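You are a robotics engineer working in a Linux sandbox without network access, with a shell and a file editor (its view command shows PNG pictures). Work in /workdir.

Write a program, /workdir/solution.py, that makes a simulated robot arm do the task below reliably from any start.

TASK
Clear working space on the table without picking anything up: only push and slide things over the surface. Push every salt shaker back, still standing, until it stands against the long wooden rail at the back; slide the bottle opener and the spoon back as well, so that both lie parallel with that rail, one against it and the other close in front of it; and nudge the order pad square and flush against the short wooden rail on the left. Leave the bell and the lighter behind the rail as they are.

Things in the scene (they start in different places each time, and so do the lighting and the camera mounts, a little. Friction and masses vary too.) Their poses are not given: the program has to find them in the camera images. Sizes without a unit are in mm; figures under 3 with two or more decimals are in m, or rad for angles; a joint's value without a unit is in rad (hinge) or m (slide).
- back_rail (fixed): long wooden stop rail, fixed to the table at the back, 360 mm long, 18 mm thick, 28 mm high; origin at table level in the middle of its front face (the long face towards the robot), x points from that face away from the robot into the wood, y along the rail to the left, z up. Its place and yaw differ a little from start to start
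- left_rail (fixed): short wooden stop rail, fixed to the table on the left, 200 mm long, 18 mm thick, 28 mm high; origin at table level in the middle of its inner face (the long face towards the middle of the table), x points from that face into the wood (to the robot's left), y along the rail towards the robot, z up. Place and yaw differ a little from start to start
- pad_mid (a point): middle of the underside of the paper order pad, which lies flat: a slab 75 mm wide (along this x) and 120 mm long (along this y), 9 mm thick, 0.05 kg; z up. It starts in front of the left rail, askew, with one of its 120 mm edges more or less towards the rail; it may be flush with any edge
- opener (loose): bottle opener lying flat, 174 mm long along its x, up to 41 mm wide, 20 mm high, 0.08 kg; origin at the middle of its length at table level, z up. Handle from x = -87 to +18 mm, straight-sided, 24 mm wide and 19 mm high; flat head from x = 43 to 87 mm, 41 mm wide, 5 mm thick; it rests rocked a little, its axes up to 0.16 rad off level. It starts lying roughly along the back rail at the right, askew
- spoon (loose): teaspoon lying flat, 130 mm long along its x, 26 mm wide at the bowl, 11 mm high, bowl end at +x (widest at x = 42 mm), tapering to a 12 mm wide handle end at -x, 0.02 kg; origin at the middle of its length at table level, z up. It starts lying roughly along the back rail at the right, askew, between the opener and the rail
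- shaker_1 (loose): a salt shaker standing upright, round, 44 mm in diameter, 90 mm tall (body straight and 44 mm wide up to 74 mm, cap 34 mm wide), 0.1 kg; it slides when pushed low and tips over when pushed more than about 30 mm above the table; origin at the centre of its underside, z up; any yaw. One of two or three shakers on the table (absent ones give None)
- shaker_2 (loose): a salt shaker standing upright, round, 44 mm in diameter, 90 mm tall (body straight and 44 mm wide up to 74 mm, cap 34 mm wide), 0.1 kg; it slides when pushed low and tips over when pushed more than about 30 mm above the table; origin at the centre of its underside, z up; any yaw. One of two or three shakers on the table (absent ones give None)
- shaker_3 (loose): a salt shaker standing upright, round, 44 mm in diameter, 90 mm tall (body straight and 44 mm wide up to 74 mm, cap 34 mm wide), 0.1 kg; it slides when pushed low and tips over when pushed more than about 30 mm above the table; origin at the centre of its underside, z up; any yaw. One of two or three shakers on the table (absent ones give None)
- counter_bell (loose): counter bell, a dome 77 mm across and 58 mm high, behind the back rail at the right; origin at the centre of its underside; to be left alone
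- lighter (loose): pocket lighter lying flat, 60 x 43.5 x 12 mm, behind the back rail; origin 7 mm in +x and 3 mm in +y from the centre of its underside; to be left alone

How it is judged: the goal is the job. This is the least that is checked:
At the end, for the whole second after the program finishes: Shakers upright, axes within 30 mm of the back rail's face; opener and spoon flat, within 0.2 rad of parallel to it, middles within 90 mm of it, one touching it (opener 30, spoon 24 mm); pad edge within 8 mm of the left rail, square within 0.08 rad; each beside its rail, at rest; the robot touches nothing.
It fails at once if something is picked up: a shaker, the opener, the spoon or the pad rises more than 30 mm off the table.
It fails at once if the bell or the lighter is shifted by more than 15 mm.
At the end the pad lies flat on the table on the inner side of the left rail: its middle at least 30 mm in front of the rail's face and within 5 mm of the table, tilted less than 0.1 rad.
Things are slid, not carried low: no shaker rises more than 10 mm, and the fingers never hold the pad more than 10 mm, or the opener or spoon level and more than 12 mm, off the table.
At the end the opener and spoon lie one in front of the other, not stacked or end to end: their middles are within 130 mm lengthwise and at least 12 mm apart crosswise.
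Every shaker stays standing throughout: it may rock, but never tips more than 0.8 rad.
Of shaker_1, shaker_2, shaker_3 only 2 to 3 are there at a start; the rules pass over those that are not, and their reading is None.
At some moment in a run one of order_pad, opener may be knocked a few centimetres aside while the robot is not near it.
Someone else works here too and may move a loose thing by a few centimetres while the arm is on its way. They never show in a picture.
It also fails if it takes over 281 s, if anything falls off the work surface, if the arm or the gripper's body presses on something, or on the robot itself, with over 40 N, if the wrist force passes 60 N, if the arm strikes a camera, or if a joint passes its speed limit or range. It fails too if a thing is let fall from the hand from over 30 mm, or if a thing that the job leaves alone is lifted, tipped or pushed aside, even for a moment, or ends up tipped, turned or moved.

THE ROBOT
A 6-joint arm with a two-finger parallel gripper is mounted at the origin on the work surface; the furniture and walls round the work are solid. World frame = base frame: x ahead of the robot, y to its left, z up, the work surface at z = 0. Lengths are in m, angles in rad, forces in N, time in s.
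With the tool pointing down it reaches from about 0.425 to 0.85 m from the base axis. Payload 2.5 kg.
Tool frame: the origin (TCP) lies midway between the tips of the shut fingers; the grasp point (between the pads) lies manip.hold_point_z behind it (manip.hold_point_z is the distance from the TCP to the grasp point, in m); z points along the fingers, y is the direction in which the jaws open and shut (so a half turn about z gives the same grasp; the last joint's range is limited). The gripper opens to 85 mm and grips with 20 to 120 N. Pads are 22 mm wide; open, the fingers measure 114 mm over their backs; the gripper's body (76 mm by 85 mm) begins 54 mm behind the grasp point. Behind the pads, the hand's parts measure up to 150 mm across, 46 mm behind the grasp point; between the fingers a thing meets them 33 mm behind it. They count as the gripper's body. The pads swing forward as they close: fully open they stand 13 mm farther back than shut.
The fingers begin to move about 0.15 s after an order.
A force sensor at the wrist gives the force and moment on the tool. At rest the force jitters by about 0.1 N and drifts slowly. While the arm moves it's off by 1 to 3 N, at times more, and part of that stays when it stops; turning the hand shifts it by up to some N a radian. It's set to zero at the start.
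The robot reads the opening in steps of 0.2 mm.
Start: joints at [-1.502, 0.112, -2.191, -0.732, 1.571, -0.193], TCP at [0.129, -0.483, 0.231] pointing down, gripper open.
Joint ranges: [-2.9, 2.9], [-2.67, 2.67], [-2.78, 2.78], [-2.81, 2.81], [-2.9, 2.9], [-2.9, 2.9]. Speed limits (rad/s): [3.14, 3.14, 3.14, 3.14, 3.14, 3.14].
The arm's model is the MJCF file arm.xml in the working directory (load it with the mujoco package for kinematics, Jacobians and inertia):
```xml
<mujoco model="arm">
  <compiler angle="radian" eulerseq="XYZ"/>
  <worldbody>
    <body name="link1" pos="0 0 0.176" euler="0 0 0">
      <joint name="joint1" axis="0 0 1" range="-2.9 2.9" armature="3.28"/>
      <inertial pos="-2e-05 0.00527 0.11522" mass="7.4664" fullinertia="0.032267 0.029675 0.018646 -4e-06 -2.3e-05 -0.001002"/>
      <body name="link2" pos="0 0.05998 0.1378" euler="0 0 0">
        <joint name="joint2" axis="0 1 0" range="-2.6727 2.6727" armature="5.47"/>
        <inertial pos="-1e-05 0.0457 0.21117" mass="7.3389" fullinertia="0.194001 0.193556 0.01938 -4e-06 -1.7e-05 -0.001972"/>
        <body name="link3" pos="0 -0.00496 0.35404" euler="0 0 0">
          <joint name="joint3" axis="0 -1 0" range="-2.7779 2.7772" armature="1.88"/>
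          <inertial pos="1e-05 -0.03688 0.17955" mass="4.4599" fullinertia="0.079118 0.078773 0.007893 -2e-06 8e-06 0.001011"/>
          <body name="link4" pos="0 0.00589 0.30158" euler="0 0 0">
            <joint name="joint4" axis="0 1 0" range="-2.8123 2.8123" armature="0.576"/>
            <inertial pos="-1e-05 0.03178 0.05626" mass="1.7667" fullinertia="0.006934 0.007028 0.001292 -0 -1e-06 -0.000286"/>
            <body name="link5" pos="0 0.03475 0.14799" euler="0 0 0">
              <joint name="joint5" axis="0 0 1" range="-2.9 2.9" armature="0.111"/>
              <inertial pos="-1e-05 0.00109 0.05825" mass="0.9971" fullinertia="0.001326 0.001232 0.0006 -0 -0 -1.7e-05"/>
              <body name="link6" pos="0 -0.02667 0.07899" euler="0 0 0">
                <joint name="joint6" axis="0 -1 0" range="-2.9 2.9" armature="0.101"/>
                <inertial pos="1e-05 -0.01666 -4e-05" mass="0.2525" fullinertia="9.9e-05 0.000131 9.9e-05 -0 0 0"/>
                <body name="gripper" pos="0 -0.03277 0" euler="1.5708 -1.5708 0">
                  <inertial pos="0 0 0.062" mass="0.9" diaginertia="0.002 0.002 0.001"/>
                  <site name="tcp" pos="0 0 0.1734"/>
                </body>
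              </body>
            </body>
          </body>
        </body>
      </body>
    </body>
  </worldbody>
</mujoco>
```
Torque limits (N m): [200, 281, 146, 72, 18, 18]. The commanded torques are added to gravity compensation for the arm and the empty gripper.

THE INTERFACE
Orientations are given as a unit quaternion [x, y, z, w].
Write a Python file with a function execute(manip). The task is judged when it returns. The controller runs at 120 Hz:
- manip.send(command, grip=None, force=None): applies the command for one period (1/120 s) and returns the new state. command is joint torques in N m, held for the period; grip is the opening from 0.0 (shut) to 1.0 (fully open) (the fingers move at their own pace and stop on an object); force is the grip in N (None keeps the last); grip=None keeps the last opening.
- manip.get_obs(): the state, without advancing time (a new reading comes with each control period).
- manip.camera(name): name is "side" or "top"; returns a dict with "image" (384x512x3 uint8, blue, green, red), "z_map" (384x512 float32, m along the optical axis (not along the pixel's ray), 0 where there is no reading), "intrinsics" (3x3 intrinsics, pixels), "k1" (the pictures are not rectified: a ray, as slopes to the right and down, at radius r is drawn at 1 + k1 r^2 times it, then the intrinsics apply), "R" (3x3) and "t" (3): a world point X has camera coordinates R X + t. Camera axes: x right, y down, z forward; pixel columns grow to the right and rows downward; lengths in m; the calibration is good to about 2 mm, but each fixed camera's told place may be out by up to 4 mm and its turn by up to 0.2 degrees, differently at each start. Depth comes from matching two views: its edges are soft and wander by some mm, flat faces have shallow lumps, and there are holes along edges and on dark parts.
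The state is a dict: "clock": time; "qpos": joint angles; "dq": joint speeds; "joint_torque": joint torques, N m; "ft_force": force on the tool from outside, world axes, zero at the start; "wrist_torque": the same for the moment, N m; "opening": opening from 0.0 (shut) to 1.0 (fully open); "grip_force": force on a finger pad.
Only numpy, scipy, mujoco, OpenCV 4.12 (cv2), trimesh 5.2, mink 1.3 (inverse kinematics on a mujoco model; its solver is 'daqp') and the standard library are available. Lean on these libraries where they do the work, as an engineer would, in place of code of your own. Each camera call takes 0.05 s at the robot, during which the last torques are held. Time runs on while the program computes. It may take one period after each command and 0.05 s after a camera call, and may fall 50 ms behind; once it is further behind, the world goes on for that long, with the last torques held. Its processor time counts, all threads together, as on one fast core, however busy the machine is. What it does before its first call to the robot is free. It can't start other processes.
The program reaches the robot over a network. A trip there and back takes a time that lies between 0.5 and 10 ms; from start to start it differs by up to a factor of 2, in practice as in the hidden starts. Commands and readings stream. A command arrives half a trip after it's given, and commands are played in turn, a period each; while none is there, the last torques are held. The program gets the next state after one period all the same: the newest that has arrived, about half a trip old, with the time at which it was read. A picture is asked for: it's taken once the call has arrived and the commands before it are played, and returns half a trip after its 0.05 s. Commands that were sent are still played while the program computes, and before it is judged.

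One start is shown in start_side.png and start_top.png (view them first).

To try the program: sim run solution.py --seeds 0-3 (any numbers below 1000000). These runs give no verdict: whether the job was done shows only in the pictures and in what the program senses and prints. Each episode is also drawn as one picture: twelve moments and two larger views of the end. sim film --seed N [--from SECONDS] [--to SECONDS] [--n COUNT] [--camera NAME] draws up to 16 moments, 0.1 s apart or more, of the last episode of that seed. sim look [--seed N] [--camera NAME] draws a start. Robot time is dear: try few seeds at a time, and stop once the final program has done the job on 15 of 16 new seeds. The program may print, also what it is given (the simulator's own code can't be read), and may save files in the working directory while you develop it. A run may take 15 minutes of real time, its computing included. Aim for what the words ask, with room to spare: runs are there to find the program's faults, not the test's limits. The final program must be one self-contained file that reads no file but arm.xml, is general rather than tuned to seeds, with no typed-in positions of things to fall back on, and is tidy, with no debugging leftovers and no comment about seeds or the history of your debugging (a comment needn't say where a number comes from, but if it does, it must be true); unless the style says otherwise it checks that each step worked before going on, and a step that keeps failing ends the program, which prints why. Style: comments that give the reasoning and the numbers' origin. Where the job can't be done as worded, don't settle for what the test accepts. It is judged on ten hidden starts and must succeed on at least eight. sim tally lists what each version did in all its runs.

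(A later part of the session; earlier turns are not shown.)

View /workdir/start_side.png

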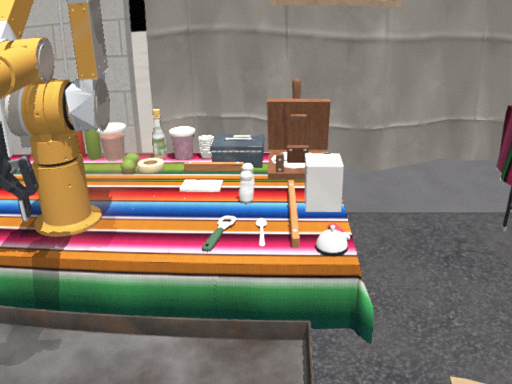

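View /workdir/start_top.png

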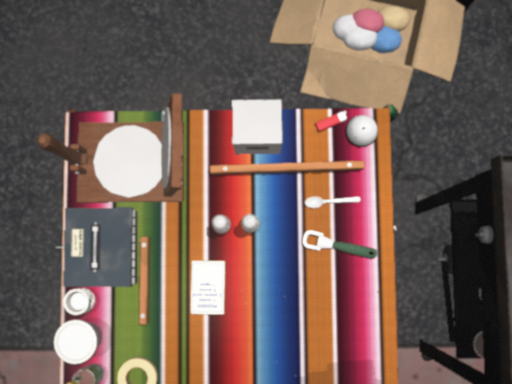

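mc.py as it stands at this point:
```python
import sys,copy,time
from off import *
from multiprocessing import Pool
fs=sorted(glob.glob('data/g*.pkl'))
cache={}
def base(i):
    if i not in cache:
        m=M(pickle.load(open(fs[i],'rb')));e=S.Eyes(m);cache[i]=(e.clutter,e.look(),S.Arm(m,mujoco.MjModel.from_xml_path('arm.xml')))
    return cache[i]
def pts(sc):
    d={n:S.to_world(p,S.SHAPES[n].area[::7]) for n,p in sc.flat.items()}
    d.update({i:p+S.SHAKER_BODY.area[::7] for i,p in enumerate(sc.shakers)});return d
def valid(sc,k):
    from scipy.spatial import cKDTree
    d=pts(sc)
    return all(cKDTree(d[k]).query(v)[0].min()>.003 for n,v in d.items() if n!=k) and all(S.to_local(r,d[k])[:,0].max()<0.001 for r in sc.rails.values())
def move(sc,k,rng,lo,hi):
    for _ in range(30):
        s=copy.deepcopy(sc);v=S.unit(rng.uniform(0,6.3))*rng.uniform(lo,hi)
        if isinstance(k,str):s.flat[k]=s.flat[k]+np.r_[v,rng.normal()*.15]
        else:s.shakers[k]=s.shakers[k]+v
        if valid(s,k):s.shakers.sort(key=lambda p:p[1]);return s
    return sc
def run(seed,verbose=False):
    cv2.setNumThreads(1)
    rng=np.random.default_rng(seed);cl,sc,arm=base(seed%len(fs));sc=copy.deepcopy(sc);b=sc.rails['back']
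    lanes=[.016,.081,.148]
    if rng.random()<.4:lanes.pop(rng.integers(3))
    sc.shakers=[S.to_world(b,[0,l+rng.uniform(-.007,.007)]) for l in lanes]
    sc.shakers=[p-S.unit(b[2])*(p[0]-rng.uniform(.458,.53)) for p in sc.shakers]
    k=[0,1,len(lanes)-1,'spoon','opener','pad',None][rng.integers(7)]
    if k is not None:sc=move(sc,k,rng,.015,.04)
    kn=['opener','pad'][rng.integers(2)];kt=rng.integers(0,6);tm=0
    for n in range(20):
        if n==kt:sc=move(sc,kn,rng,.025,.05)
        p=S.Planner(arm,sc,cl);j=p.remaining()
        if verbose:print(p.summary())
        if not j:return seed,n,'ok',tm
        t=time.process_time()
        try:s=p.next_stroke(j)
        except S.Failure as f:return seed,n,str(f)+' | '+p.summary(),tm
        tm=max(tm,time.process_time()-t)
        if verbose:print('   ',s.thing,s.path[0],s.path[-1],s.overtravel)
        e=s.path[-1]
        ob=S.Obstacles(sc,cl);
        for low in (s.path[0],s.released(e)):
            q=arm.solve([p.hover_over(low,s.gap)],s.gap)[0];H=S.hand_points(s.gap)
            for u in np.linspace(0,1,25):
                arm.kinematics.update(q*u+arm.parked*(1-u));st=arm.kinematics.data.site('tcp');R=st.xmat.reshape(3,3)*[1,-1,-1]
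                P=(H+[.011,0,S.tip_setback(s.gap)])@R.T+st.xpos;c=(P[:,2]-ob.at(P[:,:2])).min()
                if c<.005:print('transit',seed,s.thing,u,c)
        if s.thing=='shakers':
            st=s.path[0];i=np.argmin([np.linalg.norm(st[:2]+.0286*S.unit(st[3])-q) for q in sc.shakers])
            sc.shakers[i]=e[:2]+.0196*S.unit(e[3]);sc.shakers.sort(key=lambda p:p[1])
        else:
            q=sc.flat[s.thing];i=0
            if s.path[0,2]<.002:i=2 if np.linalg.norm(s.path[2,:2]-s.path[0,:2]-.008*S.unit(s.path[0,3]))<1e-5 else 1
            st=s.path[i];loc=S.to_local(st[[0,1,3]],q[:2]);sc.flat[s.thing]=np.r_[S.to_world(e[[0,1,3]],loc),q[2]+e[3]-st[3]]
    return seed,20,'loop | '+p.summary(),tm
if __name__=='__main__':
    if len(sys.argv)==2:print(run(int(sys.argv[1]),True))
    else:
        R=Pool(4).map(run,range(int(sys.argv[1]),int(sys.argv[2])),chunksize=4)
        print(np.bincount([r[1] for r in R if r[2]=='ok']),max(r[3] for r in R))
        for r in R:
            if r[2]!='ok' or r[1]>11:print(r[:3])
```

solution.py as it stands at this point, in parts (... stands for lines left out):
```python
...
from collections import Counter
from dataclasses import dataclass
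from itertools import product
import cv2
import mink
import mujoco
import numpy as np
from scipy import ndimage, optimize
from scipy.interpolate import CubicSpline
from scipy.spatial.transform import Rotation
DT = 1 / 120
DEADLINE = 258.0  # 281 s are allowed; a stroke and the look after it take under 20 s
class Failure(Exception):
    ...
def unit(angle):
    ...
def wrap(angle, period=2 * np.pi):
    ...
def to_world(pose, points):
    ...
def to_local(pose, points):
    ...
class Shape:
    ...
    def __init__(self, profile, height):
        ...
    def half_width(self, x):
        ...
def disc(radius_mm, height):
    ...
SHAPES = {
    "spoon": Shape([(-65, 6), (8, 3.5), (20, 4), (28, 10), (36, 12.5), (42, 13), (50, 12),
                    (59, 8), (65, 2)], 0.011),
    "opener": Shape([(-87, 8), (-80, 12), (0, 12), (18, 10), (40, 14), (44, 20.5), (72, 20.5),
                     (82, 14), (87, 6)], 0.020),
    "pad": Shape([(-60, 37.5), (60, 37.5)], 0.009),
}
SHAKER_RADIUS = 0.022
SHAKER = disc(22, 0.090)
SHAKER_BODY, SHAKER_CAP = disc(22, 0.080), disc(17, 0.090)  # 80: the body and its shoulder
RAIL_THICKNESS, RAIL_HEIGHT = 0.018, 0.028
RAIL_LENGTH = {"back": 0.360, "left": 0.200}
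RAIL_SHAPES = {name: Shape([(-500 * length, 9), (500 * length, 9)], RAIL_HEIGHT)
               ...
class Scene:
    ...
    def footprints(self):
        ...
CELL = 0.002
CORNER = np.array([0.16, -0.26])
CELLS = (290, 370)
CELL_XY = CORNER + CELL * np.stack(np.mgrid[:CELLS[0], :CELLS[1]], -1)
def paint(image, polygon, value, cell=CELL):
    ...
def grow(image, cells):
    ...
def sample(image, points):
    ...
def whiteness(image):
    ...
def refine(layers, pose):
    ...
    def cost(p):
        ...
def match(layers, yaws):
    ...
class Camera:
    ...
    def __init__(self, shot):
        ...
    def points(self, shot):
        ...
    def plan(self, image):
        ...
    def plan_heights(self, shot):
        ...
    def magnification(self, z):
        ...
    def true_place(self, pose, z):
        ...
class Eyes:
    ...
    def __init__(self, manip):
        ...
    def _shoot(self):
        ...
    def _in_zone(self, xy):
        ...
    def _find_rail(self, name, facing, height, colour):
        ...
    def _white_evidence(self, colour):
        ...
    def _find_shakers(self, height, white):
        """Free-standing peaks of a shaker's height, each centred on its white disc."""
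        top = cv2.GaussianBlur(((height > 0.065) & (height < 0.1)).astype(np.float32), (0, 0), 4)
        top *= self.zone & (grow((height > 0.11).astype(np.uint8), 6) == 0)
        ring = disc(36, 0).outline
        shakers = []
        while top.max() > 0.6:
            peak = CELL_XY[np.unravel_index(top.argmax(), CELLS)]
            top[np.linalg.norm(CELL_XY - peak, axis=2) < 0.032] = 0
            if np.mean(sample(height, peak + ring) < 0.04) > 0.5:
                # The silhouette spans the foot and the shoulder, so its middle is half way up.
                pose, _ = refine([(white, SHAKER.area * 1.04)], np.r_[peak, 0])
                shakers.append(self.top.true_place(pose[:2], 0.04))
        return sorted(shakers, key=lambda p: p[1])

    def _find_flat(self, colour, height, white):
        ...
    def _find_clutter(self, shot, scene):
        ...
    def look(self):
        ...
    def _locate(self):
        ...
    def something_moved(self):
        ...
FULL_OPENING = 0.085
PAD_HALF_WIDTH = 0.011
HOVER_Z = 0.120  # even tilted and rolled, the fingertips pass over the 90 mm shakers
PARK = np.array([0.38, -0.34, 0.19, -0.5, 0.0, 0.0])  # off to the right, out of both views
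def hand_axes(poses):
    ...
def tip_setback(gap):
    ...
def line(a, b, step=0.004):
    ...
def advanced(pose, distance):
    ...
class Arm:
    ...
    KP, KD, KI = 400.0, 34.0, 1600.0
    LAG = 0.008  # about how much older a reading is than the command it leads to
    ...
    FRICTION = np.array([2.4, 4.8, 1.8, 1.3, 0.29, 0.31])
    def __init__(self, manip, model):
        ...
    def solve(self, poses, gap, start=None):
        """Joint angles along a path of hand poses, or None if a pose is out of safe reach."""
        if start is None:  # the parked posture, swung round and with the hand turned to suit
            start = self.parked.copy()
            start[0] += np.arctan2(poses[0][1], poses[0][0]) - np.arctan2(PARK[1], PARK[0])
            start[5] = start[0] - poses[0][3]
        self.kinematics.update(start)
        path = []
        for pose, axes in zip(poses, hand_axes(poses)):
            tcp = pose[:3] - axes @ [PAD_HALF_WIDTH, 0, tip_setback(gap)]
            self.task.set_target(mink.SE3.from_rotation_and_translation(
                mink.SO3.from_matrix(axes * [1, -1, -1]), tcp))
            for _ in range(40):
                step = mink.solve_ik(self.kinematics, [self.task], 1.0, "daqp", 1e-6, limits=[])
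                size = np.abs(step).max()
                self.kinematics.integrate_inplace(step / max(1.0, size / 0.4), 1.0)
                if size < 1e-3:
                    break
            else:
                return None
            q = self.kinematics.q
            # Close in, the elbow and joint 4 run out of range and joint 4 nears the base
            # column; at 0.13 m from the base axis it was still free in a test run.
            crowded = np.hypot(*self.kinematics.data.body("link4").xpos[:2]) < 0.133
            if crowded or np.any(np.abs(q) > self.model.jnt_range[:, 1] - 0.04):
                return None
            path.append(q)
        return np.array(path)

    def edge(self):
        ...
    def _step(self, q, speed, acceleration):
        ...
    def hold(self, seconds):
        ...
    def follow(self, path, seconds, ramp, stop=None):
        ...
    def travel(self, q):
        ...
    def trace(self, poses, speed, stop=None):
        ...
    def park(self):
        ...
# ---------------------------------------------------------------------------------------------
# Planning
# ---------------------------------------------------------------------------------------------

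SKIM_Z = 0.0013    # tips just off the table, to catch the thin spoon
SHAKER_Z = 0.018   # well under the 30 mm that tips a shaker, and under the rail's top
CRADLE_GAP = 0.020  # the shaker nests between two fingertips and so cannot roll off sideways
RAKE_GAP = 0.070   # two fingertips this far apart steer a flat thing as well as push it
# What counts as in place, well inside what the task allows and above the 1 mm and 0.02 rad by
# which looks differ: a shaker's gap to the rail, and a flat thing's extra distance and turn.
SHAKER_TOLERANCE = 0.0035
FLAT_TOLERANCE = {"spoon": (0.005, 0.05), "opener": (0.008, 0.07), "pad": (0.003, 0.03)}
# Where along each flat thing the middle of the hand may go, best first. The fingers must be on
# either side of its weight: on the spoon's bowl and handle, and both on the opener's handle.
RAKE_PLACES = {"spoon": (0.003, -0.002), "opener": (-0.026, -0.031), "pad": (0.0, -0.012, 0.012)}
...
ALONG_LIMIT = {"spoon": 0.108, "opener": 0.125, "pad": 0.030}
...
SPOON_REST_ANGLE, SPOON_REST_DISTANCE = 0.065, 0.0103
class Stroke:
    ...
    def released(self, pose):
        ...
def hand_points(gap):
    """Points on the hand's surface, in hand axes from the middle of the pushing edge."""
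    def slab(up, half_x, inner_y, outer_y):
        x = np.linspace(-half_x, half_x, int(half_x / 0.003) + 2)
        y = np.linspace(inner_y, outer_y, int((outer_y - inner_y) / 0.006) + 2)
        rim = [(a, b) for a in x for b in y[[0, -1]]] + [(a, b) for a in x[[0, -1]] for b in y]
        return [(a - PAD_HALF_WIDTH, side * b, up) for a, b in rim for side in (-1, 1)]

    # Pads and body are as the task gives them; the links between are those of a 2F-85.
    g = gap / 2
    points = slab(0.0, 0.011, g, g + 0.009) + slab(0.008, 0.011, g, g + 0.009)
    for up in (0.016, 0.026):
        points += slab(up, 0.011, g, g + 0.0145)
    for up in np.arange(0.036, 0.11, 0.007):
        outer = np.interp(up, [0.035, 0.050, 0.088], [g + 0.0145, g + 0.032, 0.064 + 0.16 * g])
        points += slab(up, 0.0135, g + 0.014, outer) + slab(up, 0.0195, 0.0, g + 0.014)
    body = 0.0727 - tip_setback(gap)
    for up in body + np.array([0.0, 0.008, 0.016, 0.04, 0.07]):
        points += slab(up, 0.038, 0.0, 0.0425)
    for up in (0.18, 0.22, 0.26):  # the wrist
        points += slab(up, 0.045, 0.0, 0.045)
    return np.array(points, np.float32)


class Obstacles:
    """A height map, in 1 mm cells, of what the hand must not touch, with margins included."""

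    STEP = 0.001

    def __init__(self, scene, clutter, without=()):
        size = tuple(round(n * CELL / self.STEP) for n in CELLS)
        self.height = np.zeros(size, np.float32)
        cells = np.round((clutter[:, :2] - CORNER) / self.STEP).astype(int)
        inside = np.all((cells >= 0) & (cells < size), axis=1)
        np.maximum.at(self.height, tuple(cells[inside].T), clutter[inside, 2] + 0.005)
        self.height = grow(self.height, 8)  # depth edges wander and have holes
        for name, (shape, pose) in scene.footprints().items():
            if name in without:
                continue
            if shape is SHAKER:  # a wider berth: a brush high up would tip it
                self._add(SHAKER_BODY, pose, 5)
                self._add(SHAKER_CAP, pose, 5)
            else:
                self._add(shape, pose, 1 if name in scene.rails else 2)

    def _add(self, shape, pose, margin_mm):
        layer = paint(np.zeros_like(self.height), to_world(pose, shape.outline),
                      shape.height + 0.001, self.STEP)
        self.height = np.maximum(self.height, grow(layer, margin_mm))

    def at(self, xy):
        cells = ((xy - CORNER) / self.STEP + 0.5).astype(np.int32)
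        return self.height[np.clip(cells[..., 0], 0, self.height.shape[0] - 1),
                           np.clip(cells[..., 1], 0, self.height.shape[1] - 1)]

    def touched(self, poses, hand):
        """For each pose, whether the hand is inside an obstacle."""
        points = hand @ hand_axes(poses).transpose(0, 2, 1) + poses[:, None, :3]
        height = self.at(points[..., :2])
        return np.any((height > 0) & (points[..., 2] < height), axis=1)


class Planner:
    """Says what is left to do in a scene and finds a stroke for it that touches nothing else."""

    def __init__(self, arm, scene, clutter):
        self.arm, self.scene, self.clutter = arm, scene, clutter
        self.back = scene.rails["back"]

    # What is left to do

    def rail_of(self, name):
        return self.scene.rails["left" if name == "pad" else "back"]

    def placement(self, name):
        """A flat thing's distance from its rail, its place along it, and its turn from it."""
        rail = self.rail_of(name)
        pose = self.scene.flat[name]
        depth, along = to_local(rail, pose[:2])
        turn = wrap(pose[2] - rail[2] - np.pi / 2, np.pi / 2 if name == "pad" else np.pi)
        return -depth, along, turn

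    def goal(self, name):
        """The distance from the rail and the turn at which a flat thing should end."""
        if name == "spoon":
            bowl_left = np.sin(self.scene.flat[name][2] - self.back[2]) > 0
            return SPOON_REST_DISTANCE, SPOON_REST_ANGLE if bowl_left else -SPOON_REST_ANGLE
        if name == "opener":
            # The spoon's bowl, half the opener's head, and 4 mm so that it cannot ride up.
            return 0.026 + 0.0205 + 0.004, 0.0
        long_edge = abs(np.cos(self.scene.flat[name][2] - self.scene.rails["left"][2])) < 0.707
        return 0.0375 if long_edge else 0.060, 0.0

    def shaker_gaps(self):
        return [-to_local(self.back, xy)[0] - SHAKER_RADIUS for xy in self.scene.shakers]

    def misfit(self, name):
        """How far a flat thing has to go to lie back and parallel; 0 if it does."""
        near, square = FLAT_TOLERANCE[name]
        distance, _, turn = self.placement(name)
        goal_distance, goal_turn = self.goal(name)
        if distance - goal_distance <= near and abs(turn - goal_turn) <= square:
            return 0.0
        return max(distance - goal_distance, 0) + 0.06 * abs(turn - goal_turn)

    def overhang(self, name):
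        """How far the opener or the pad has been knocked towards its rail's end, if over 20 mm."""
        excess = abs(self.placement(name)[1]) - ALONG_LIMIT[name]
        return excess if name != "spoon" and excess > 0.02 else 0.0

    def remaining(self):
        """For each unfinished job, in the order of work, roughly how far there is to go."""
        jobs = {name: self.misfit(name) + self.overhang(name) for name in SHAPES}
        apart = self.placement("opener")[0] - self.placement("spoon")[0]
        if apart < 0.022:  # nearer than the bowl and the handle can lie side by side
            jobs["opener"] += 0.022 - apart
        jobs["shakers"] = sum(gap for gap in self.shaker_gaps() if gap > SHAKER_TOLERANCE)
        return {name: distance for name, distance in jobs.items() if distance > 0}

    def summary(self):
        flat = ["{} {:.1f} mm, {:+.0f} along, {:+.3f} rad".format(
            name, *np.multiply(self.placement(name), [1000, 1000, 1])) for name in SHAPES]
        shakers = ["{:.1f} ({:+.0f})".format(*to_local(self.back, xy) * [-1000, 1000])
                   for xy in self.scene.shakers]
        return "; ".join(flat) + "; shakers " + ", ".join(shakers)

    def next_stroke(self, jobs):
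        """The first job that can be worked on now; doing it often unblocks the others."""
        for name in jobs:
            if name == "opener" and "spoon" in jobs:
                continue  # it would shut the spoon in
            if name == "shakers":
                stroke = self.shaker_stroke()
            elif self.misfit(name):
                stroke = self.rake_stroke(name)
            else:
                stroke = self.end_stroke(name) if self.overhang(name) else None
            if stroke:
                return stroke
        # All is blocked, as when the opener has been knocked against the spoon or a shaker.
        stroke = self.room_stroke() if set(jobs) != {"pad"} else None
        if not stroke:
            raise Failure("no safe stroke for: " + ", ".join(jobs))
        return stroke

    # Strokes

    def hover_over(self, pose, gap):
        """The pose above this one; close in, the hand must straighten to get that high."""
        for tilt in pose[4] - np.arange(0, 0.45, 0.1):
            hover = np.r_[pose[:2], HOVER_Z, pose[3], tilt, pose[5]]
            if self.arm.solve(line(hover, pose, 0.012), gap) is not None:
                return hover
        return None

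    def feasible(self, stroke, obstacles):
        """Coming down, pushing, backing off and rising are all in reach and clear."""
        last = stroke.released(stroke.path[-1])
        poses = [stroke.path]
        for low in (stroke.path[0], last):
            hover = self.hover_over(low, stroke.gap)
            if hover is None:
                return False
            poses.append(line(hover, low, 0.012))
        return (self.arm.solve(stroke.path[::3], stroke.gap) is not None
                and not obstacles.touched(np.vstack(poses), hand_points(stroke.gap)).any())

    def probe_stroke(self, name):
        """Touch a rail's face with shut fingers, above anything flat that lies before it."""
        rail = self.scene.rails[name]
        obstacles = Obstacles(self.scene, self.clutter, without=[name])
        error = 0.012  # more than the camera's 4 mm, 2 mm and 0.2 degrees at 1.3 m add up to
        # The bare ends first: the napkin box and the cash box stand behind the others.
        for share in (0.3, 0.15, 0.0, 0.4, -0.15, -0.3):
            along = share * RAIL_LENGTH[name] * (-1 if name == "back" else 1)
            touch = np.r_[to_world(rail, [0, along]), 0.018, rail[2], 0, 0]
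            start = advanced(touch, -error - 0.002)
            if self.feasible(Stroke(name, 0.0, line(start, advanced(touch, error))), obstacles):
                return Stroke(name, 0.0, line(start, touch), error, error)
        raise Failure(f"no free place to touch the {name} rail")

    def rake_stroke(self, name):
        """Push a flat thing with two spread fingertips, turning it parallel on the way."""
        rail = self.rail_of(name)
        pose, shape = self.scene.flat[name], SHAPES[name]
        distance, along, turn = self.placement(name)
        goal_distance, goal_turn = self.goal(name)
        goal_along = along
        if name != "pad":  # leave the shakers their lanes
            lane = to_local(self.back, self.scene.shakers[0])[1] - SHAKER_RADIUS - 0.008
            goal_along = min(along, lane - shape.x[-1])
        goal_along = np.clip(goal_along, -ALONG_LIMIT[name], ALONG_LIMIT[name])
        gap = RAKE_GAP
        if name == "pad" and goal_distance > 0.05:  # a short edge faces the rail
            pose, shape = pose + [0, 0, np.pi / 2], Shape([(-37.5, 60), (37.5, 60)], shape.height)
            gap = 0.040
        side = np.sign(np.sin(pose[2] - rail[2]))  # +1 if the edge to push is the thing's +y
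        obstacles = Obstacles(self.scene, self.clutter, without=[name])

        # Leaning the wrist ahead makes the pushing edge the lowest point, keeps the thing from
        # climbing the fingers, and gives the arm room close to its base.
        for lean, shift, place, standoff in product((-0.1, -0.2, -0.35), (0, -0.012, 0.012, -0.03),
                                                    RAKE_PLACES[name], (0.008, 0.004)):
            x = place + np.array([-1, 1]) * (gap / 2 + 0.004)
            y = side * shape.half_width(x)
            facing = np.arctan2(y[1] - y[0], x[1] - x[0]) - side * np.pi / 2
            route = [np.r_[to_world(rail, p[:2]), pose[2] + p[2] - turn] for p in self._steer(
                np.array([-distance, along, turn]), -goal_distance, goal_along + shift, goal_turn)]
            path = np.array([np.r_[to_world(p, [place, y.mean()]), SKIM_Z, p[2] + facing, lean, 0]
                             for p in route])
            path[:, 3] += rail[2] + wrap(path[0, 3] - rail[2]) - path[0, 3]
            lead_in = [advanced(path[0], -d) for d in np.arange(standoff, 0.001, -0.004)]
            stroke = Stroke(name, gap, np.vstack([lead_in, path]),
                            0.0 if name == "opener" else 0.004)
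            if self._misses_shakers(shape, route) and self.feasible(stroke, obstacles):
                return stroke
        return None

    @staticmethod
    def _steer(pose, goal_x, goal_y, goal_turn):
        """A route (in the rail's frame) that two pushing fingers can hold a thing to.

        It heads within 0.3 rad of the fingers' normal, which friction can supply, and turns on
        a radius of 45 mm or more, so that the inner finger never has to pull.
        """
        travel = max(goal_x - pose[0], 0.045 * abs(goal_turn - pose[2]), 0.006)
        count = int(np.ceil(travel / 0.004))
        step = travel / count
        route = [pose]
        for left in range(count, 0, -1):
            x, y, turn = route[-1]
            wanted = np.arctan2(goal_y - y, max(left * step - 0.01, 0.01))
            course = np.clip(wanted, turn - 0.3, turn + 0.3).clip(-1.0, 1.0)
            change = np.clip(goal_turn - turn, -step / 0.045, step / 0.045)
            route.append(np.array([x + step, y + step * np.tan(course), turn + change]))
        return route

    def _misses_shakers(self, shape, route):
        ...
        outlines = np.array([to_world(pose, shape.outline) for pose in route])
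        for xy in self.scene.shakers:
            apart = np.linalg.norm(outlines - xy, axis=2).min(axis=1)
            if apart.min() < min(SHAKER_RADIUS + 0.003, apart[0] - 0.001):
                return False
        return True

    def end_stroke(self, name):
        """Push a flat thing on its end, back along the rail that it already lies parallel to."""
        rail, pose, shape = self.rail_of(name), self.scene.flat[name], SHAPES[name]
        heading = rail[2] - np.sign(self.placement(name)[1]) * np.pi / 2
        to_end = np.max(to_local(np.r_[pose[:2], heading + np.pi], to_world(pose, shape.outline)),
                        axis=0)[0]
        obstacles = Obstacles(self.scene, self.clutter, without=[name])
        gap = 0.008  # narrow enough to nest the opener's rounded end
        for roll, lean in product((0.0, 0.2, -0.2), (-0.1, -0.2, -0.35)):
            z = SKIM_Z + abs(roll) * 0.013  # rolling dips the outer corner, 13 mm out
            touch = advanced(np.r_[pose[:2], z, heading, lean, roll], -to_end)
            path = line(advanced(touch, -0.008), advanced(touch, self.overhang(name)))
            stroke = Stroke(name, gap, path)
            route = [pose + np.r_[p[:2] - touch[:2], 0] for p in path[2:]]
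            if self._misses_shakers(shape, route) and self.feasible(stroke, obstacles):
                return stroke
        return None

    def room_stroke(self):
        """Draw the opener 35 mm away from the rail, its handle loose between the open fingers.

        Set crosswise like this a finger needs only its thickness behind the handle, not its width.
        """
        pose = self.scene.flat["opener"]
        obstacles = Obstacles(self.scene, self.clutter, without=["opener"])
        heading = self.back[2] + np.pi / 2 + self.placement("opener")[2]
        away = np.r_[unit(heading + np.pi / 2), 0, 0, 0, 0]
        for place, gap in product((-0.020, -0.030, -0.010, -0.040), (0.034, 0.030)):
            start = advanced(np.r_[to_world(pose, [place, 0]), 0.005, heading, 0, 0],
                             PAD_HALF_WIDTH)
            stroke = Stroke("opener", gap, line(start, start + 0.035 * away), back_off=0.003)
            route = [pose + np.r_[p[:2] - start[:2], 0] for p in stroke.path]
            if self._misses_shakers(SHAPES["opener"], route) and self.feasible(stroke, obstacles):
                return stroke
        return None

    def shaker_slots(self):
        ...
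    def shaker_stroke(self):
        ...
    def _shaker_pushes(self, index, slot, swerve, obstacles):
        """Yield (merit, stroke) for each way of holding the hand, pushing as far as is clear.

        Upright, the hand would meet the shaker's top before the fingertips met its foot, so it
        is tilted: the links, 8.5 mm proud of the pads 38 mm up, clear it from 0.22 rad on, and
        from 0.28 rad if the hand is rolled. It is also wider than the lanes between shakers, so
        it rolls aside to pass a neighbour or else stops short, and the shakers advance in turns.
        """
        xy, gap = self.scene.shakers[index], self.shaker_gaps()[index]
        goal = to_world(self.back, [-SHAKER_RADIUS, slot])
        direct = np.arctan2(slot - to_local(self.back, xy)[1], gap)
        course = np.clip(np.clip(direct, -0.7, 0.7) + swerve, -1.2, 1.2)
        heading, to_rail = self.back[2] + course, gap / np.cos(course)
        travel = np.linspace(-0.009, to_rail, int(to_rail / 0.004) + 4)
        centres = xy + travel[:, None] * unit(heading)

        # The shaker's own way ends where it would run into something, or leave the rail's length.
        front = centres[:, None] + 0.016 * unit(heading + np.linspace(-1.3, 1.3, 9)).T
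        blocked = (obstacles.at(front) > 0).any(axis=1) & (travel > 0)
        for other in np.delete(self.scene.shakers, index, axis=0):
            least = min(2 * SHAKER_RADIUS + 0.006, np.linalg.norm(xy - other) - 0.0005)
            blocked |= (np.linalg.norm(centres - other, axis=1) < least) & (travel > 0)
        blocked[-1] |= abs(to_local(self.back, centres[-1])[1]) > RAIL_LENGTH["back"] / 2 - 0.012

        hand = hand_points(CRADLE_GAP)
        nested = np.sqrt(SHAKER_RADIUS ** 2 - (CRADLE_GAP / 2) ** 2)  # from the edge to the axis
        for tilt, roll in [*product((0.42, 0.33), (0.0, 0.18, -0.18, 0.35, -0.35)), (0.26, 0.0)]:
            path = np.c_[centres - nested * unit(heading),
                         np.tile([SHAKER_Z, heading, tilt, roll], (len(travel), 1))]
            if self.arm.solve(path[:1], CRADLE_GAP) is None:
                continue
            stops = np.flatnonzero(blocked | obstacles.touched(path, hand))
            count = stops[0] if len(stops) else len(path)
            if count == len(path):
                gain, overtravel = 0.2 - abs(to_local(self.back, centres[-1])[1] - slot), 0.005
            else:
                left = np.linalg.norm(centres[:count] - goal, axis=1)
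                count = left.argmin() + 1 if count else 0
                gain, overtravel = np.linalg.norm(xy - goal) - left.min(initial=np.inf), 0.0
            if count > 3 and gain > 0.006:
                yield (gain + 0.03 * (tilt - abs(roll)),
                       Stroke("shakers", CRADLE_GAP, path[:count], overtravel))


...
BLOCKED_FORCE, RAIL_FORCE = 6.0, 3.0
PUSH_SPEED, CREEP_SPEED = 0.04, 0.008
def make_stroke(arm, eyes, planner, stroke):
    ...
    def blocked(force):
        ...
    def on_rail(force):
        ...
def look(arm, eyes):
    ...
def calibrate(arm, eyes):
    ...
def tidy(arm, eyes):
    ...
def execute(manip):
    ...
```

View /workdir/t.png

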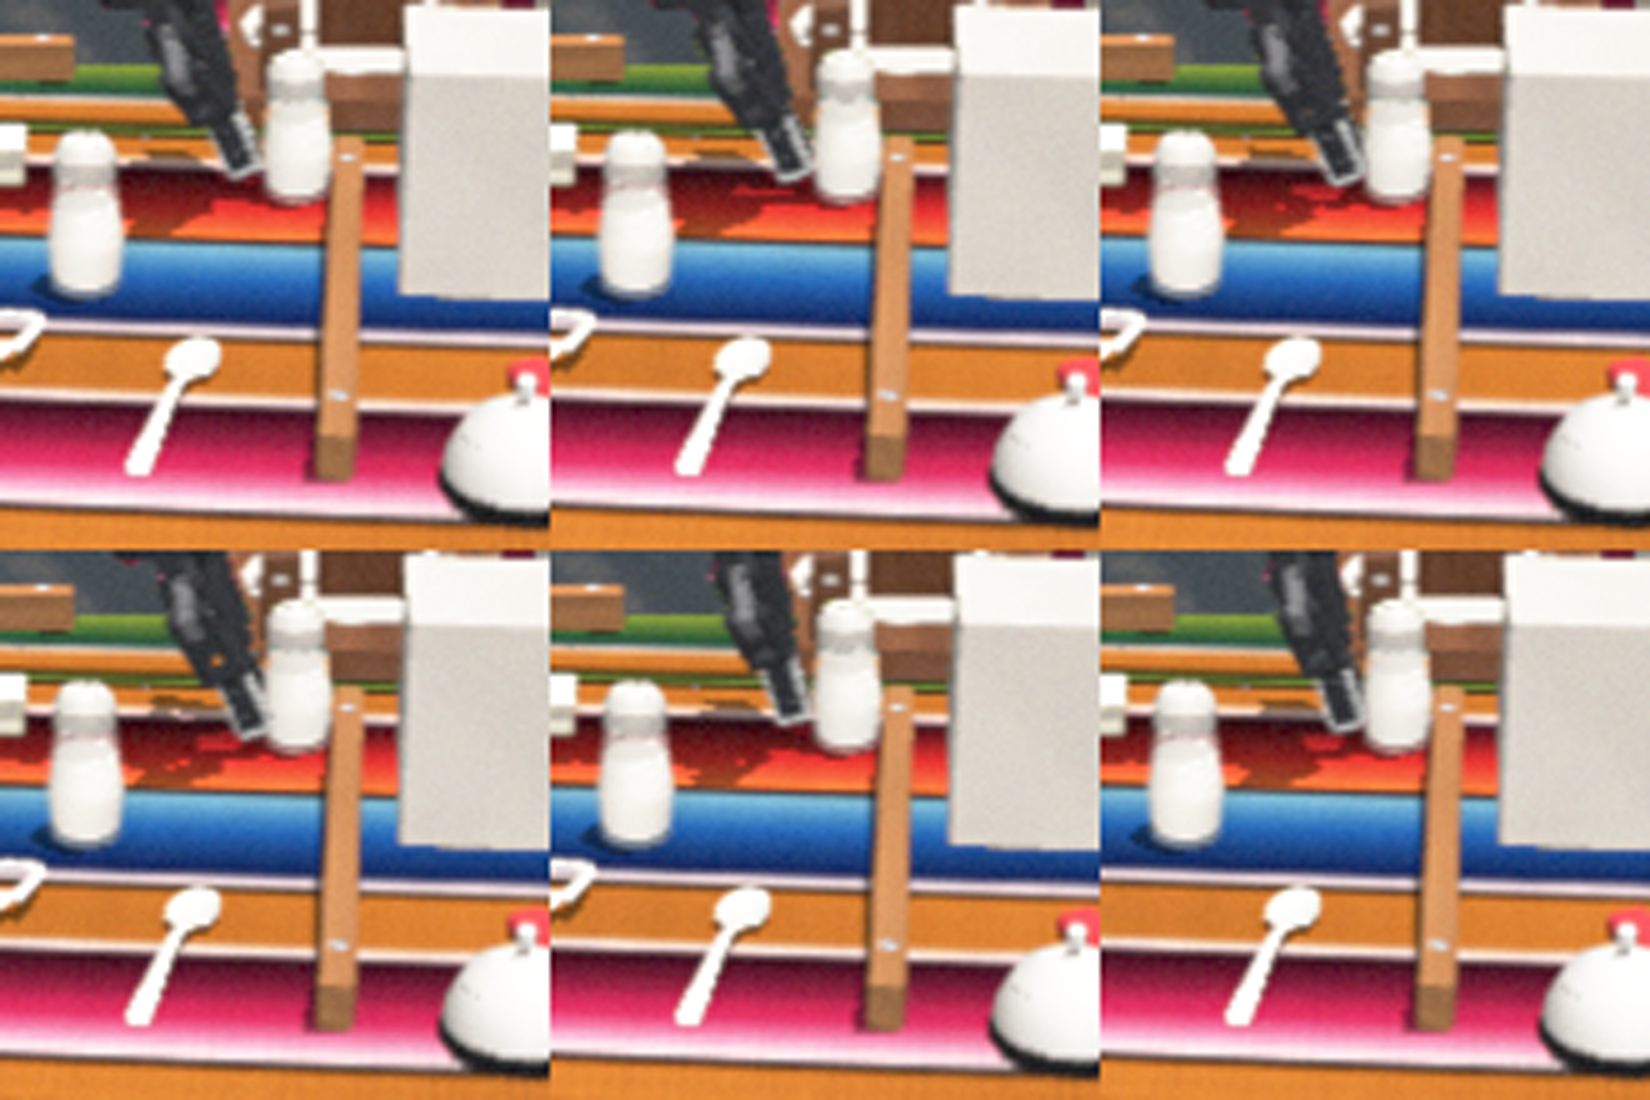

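```bash
cd /workdir; python - <<'E'
s=open('solution.py').read()
def rep(a,b):
    global s
    assert s.count(a)==1,(s.count(a),a); s=s.replace(a,b)
rep('''        nested = np.sqrt(SHAKER_RADIUS ** 2 - (CRADLE_GAP / 2) ** 2)  # from the edge to the axis
''','')
rep("centres - nested * unit","centres - CRADLE_DEPTH * unit")
rep("RAKE_GAP = 0.070 ","CRADLE_DEPTH = 0.016  # from the pushing edge to a nested shaker's axis, measured at the rail\nRAKE_GAP = 0.070 ")
rep("ring = disc(36, 0).outline","ring = 0.036 * unit(np.arange(0, 2 * np.pi, 0.1)).T")
rep("column; at 0.13 m from the base axis it was still free in a test run.","column; it was still free at about this distance from the base axis in a test run.")
rep('''        goal_along = along
        if name != "pad":  # leave the shakers their lanes
            lane = to_local(self.back, self.scene.shakers[0])[1] - SHAKER_RADIUS - 0.008
            goal_along = min(along, lane - shape.x[-1])
        goal_along = np.clip(goal_along, -ALONG_LIMIT[name], ALONG_LIMIT[name])
''','''        goal_along = self.goal_along(name)
''')
rep('''    def shaker_gaps(self):''','''    def goal_along(self, name):
        """The nearest place along the rail that is on it and leaves the shakers their lanes."""
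        along = self.placement(name)[1]
        if name != "pad":
            lane = to_local(self.back, self.scene.shakers[0])[1] - SHAKER_RADIUS - 0.008
            along = min(along, lane - SHAPES[name].x[-1])
        return np.clip(along, -ALONG_LIMIT[name], ALONG_LIMIT[name])

    def shaker_gaps(self):''')
rep('''            elif self.misfit(name):
                stroke = self.rake_stroke(name)
            else:
                stroke = self.end_stroke(name) if self.overhang(name) else None
''','''            else:
                stroke = (self.misfit(name) and self.rake_stroke(name)) or self.end_stroke(name)
''')
a=s.index("    def end_stroke");b=s.index("    def room_stroke")
s=s[:a]+'''    def end_stroke(self, name):
        """Push the opener or the pad on its end, if it lies too far along its rail."""
        pose, shape = self.scene.flat[name], SHAPES[name]
        _, along, turn = self.placement(name)
        shift = self.goal_along(name) - along
        if name == "spoon" or abs(shift) < 0.015:  # the spoon's ends are too thin to push
            return None
        heading = self.rail_of(name)[2] + turn + np.sign(shift) * np.pi / 2
        to_end = -((to_world(pose, shape.outline) - pose[:2]) @ unit(heading)).min()
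        obstacles = Obstacles(self.scene, self.clutter, without=[name])
        gap = 0.008  # narrow enough to nest the opener's rounded end
        for roll, lean in product((0.0, 0.2, -0.2), (-0.1, -0.2, -0.35, 0.0)):
            z = SKIM_Z + abs(roll) * 0.013  # rolling dips the outer corner, 13 mm out
            touch = advanced(np.r_[pose[:2], z, heading, lean, roll], -to_end)
            # A push on the end does not steer, so any skew grows: 40 mm at most between looks.
            path = line(advanced(touch, -0.008), advanced(touch, min(abs(shift), 0.04)))
            stroke = Stroke(name, gap, path)
            route = [pose + np.r_[p[:2] - touch[:2], 0] for p in path[2:]]
            if self._misses_shakers(shape, route) and self.feasible(stroke, obstacles):
                return stroke
        return None

'''+s[b:]
a=s.index("        # Leaning the wrist ahead");b=s.index("    @staticmethod\n    def _steer")
s=s[:a]+'''        routes = []
        for shift in (0, -0.012, 0.012, -0.03):
            steered = self._steer(np.array([-distance, along, turn]),
                                  -goal_distance, goal_along + shift, goal_turn)
            route = np.c_[to_world(rail, steered[:, :2]), pose[2] + steered[:, 2] - turn]
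            if self._misses_shakers(shape, route):
                routes.append(route)

        # Leaning the wrist ahead makes the pushing edge the lowest point and keeps the thing from
        # climbing the fingers. A steeper lean at first gives the arm room close to its base.
        for lean, route, place, standoff in product((-0.1, -0.25, -0.4, -0.6), routes,
                                                    RAKE_PLACES[name], (0.008, 0.004)):
            x = place + np.array([-1, 1]) * (gap / 2 + 0.004)
            y = side * shape.half_width(x)
            facing = np.arctan2(y[1] - y[0], x[1] - x[0]) - side * np.pi / 2
            path = np.array([np.r_[to_world(p, [place, y.mean()]), SKIM_Z, p[2] + facing, tilt, 0]
                             for p, tilt in zip(route, np.linspace(lean, -0.1, len(route)))])
            path[:, 3] += rail[2] + wrap(path[0, 3] - rail[2]) - path[0, 3]
            standoff += (-0.1 - lean) * shape.height  # the leaning face meets its top edge first
            lead_in = [advanced(path[0], -d) for d in np.arange(standoff, 0.002, -0.004)]
            # The pad and the spoon are pushed until the rail is felt; the opener stops short.
            stroke = Stroke(name, gap, np.vstack([lead_in, path]),
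                            0.0 if name == "opener" else 0.004)
            if self.feasible(stroke, obstacles):
                return stroke
        return None

'''+s[b:]
rep("turn + change]))\n        return route","turn + change]))\n        return np.array(route)")
open('solution.py','w').write(s)
m=open('mc.py').read()
m=m.replace("rng,.025,.05)","rng,.025,.075)").replace(".0286*",".025*").replace(".0196*",".016*")
m=m.replace("i=2 if np.linalg.norm(s.path[2,:2]-s.path[0,:2]-.008*S.unit(s.path[0,3]))<1e-5 else 1","i=int(np.argmin([np.linalg.norm(S.to_world(q,S.SHAPES[s.thing].outline)[:,None]-S.to_world(h[[0,1,3]],[[0,s.gap/2+.004],[0,-s.gap/2-.004]]),axis=2).min()+.0001*k for k,h in enumerate(s.path[:6])]))")
m=m.replace("            st=s.path[i];loc","""            if s.gap>.035:
                d=np.diff(s.path[:,4]);d2=np.linalg.norm(np.diff(s.path[:,:2],axis=0),axis=1)
                i=next(k for k in range(1,len(d2)) if abs(d2[k-1]-.004)>1e-7 or abs(d2[k]-.004)>1e-7)
                if abs(d[i])<1e-9 and abs(d[-1])>1e-9:i+=1
            elif s.gap<.01:i=2
            st=s.path[i];loc""")
open('mc.py','w').write(m)
E
export OMP_NUM_THREADS=1 OPENBLAS_NUM_THREADS=1; time python mc.py 0 400
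```

```text
transit 0 pad 0.8333333333333333 -0.04961436649722353
transit 0 pad 0.875 -0.0878282950706214
transit 0 pad 0.9166666666666666 -0.13801232546231607
transit 0 pad 0.9583333333333333 -0.06664935196618971
transit 0 pad 0.8333333333333333 -0.04735457648644087
transit 0 pad 0.875 -0.06290953307251015
transit 103 pad 0.875 -0.0761123081204284
transit 103 pad 0.9166666666666666 -0.09534203992186588
transit 103 pad 0.9583333333333333 -0.07103302029436115
transit 103 pad 0.875 -0.06586899548839986
transit 103 pad 0.9166666666666666 -0.06900647210289074
transit 156 pad 0.8333333333333333 -0.04964439404416132
transit 156 pad 0.875 -0.08715987075070036
transit 156 pad 0.9166666666666666 -0.09763948691043373
transit 156 pad 0.9583333333333333 -0.004346733313728979
transit 156 pad 0.8333333333333333 -0.034351358433633294
transit 156 pad 0.875 -0.03994039173029085
transit 187 pad 0.875 -0.06788094678924636
transit 187 pad 0.9166666666666666 -0.13472357916166708
transit 187 pad 0.9583333333333333 -0.06681973666203567
transit 187 pad 0.875 -0.03700358778885118
transit 273 pad 0.875 -0.08840113131661975
transit 273 pad 0.9166666666666666 -0.13831351785036664
transit 273 pad 0.9583333333333333 -0.06863200817942428
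transit 307 pad 0.8333333333333333 -0.04603966807282231
transit 307 pad 0.875 -0.08667450623448131
transit 307 pad 0.9166666666666666 -0.1130438675754313
transit 307 pad 0.9583333333333333 -0.07001764247094663
transit 307 pad 0.8333333333333333 -0.05051183841626841
transit 307 pad 0.875 -0.0711233103151355
transit 307 pad 0.9166666666666666 -0.045161920602666994
transit 367 pad 0.875 -0.07995203879353974
transit 367 pad 0.9166666666666666 -0.1368324849917417
transit 367 pad 0.9583333333333333 -0.1050148166404049
transit 367 pad 0.875 -0.05065959026592093
transit 367 pad 0.9166666666666666 -0.04528998969049047
transit 126 pad 0.875 -0.07294792240580797
transit 126 pad 0.9166666666666666 -0.08861870495282947
transit 127 pad 0.875 -0.07560519037999147
transit 127 pad 0.9166666666666666 -0.13759132201545168
transit 127 pad 0.9583333333333333 -0.06997129945166919
transit 127 pad 0.875 -0.05246529274143
transit 127 pad 0.9166666666666666 -0.04781685686027301
transit 177 pad 0.8333333333333333 -0.031846220830201555
transit 177 pad 0.875 -0.0807798143060437
transit 177 pad 0.9166666666666666 -0.06343444550915883
transit 264 pad 0.8333333333333333 -0.049961835289246415
transit 264 pad 0.875 -0.06881529343931436
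transit 264 pad 0.9166666666666666 -0.04434736263710454
transit 391 pad 0.875 -0.07600360446958815
transit 391 pad 0.9166666666666666 -0.13615952603609865
transit 391 pad 0.9583333333333333 -0.06554561897264302
transit 391 pad 0.875 -0.04622321444725047
transit 17 pad 0.8333333333333333 -0.04935109692103662
transit 17 pad 0.875 -0.0701447092544995
transit 17 pad 0.9166666666666666 -0.045263714363172114
transit 165 pad 0.8333333333333333 -0.03751919233376064
transit 165 pad 0.875 -0.08892079492713442
transit 165 pad 0.9166666666666666 -0.1240863349992595
transit 165 pad 0.9583333333333333 -0.072201959047553
transit 165 pad 0.875 -0.051620245780919116
transit 12 pad 0.8333333333333333 -0.04963105721392469
transit 12 pad 0.875 -0.08784128852338163
transit 12 pad 0.9166666666666666 -0.1380213040402509
transit 12 pad 0.9583333333333333 -0.06660671194060472
transit 12 pad 0.8333333333333333 -0.04737170941427141
transit 12 pad 0.875 -0.06292287894755372
transit 89 pad 0.8333333333333333 -0.049711936391665934
transit 89 pad 0.875 -0.07719678160403026
transit 89 pad 0.9166666666666666 -0.05897862179273633
transit 153 pad 0.8333333333333333 -0.024405666990611086
transit 153 pad 0.875 -0.0807277822879697
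transit 153 pad 0.9166666666666666 -0.07757310223161862
transit 154 pad 0.875 -0.0826928121966708
transit 154 pad 0.9166666666666666 -0.10038613081126377
transit 154 pad 0.9583333333333333 -0.032949696361961794
transit 154 pad 0.875 -0.032802479422205405
transit 173 pad 0.8333333333333333 -0.047564865622763575
transit 173 pad 0.875 -0.07023292504419304
transit 173 pad 0.9166666666666666 -0.004299839079644013
transit 348 pad 0.8333333333333333 -0.0497993069400649
transit 348 pad 0.875 -0.08751857800608331
transit 348 pad 0.9166666666666666 -0.12680959040645357
transit 348 pad 0.9583333333333333 -0.051280377618922734
transit 348 pad 0.8333333333333333 -0.0400817610002277
transit 348 pad 0.875 -0.06006164676304221
[  0   0   0   0   0  49  71 110  67  60  20  10   5   3   1   1   0   0   0   1] 1.3428575339999966
(55, 12, 'ok')
(63, 19, 'ok')
(76, 15, 'ok')
(78, 12, 'ok')
(89, 13, 'ok')
(118, 12, 'ok')
(179, 13, 'ok')
(226, 12, 'ok')
(234, 8, 'no safe stroke for: opener | spoon 10.3 mm, -108 along, +0.065 rad; opener 28.5 mm, -136 along, +0.000 rad; pad 37.5 mm, -23 along, +0.000 rad; shakers 22.0 (+15), 22.0 (+83), 22.0 (+147)')
(309, 7, 'no safe stroke for: opener | spoon 10.3 mm, -116 along, +0.065 rad; opener 31.4 mm, -86 along, +0.000 rad; pad 37.5 mm, -11 along, +0.000 rad; shakers 22.0 (+84), 22.0 (+150)')
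(325, 14, 'ok')
(376, 13, 'ok')
(390, 12, 'ok')

real	1m46.239s
user	6m53.097s
sys	0m1.568s
```

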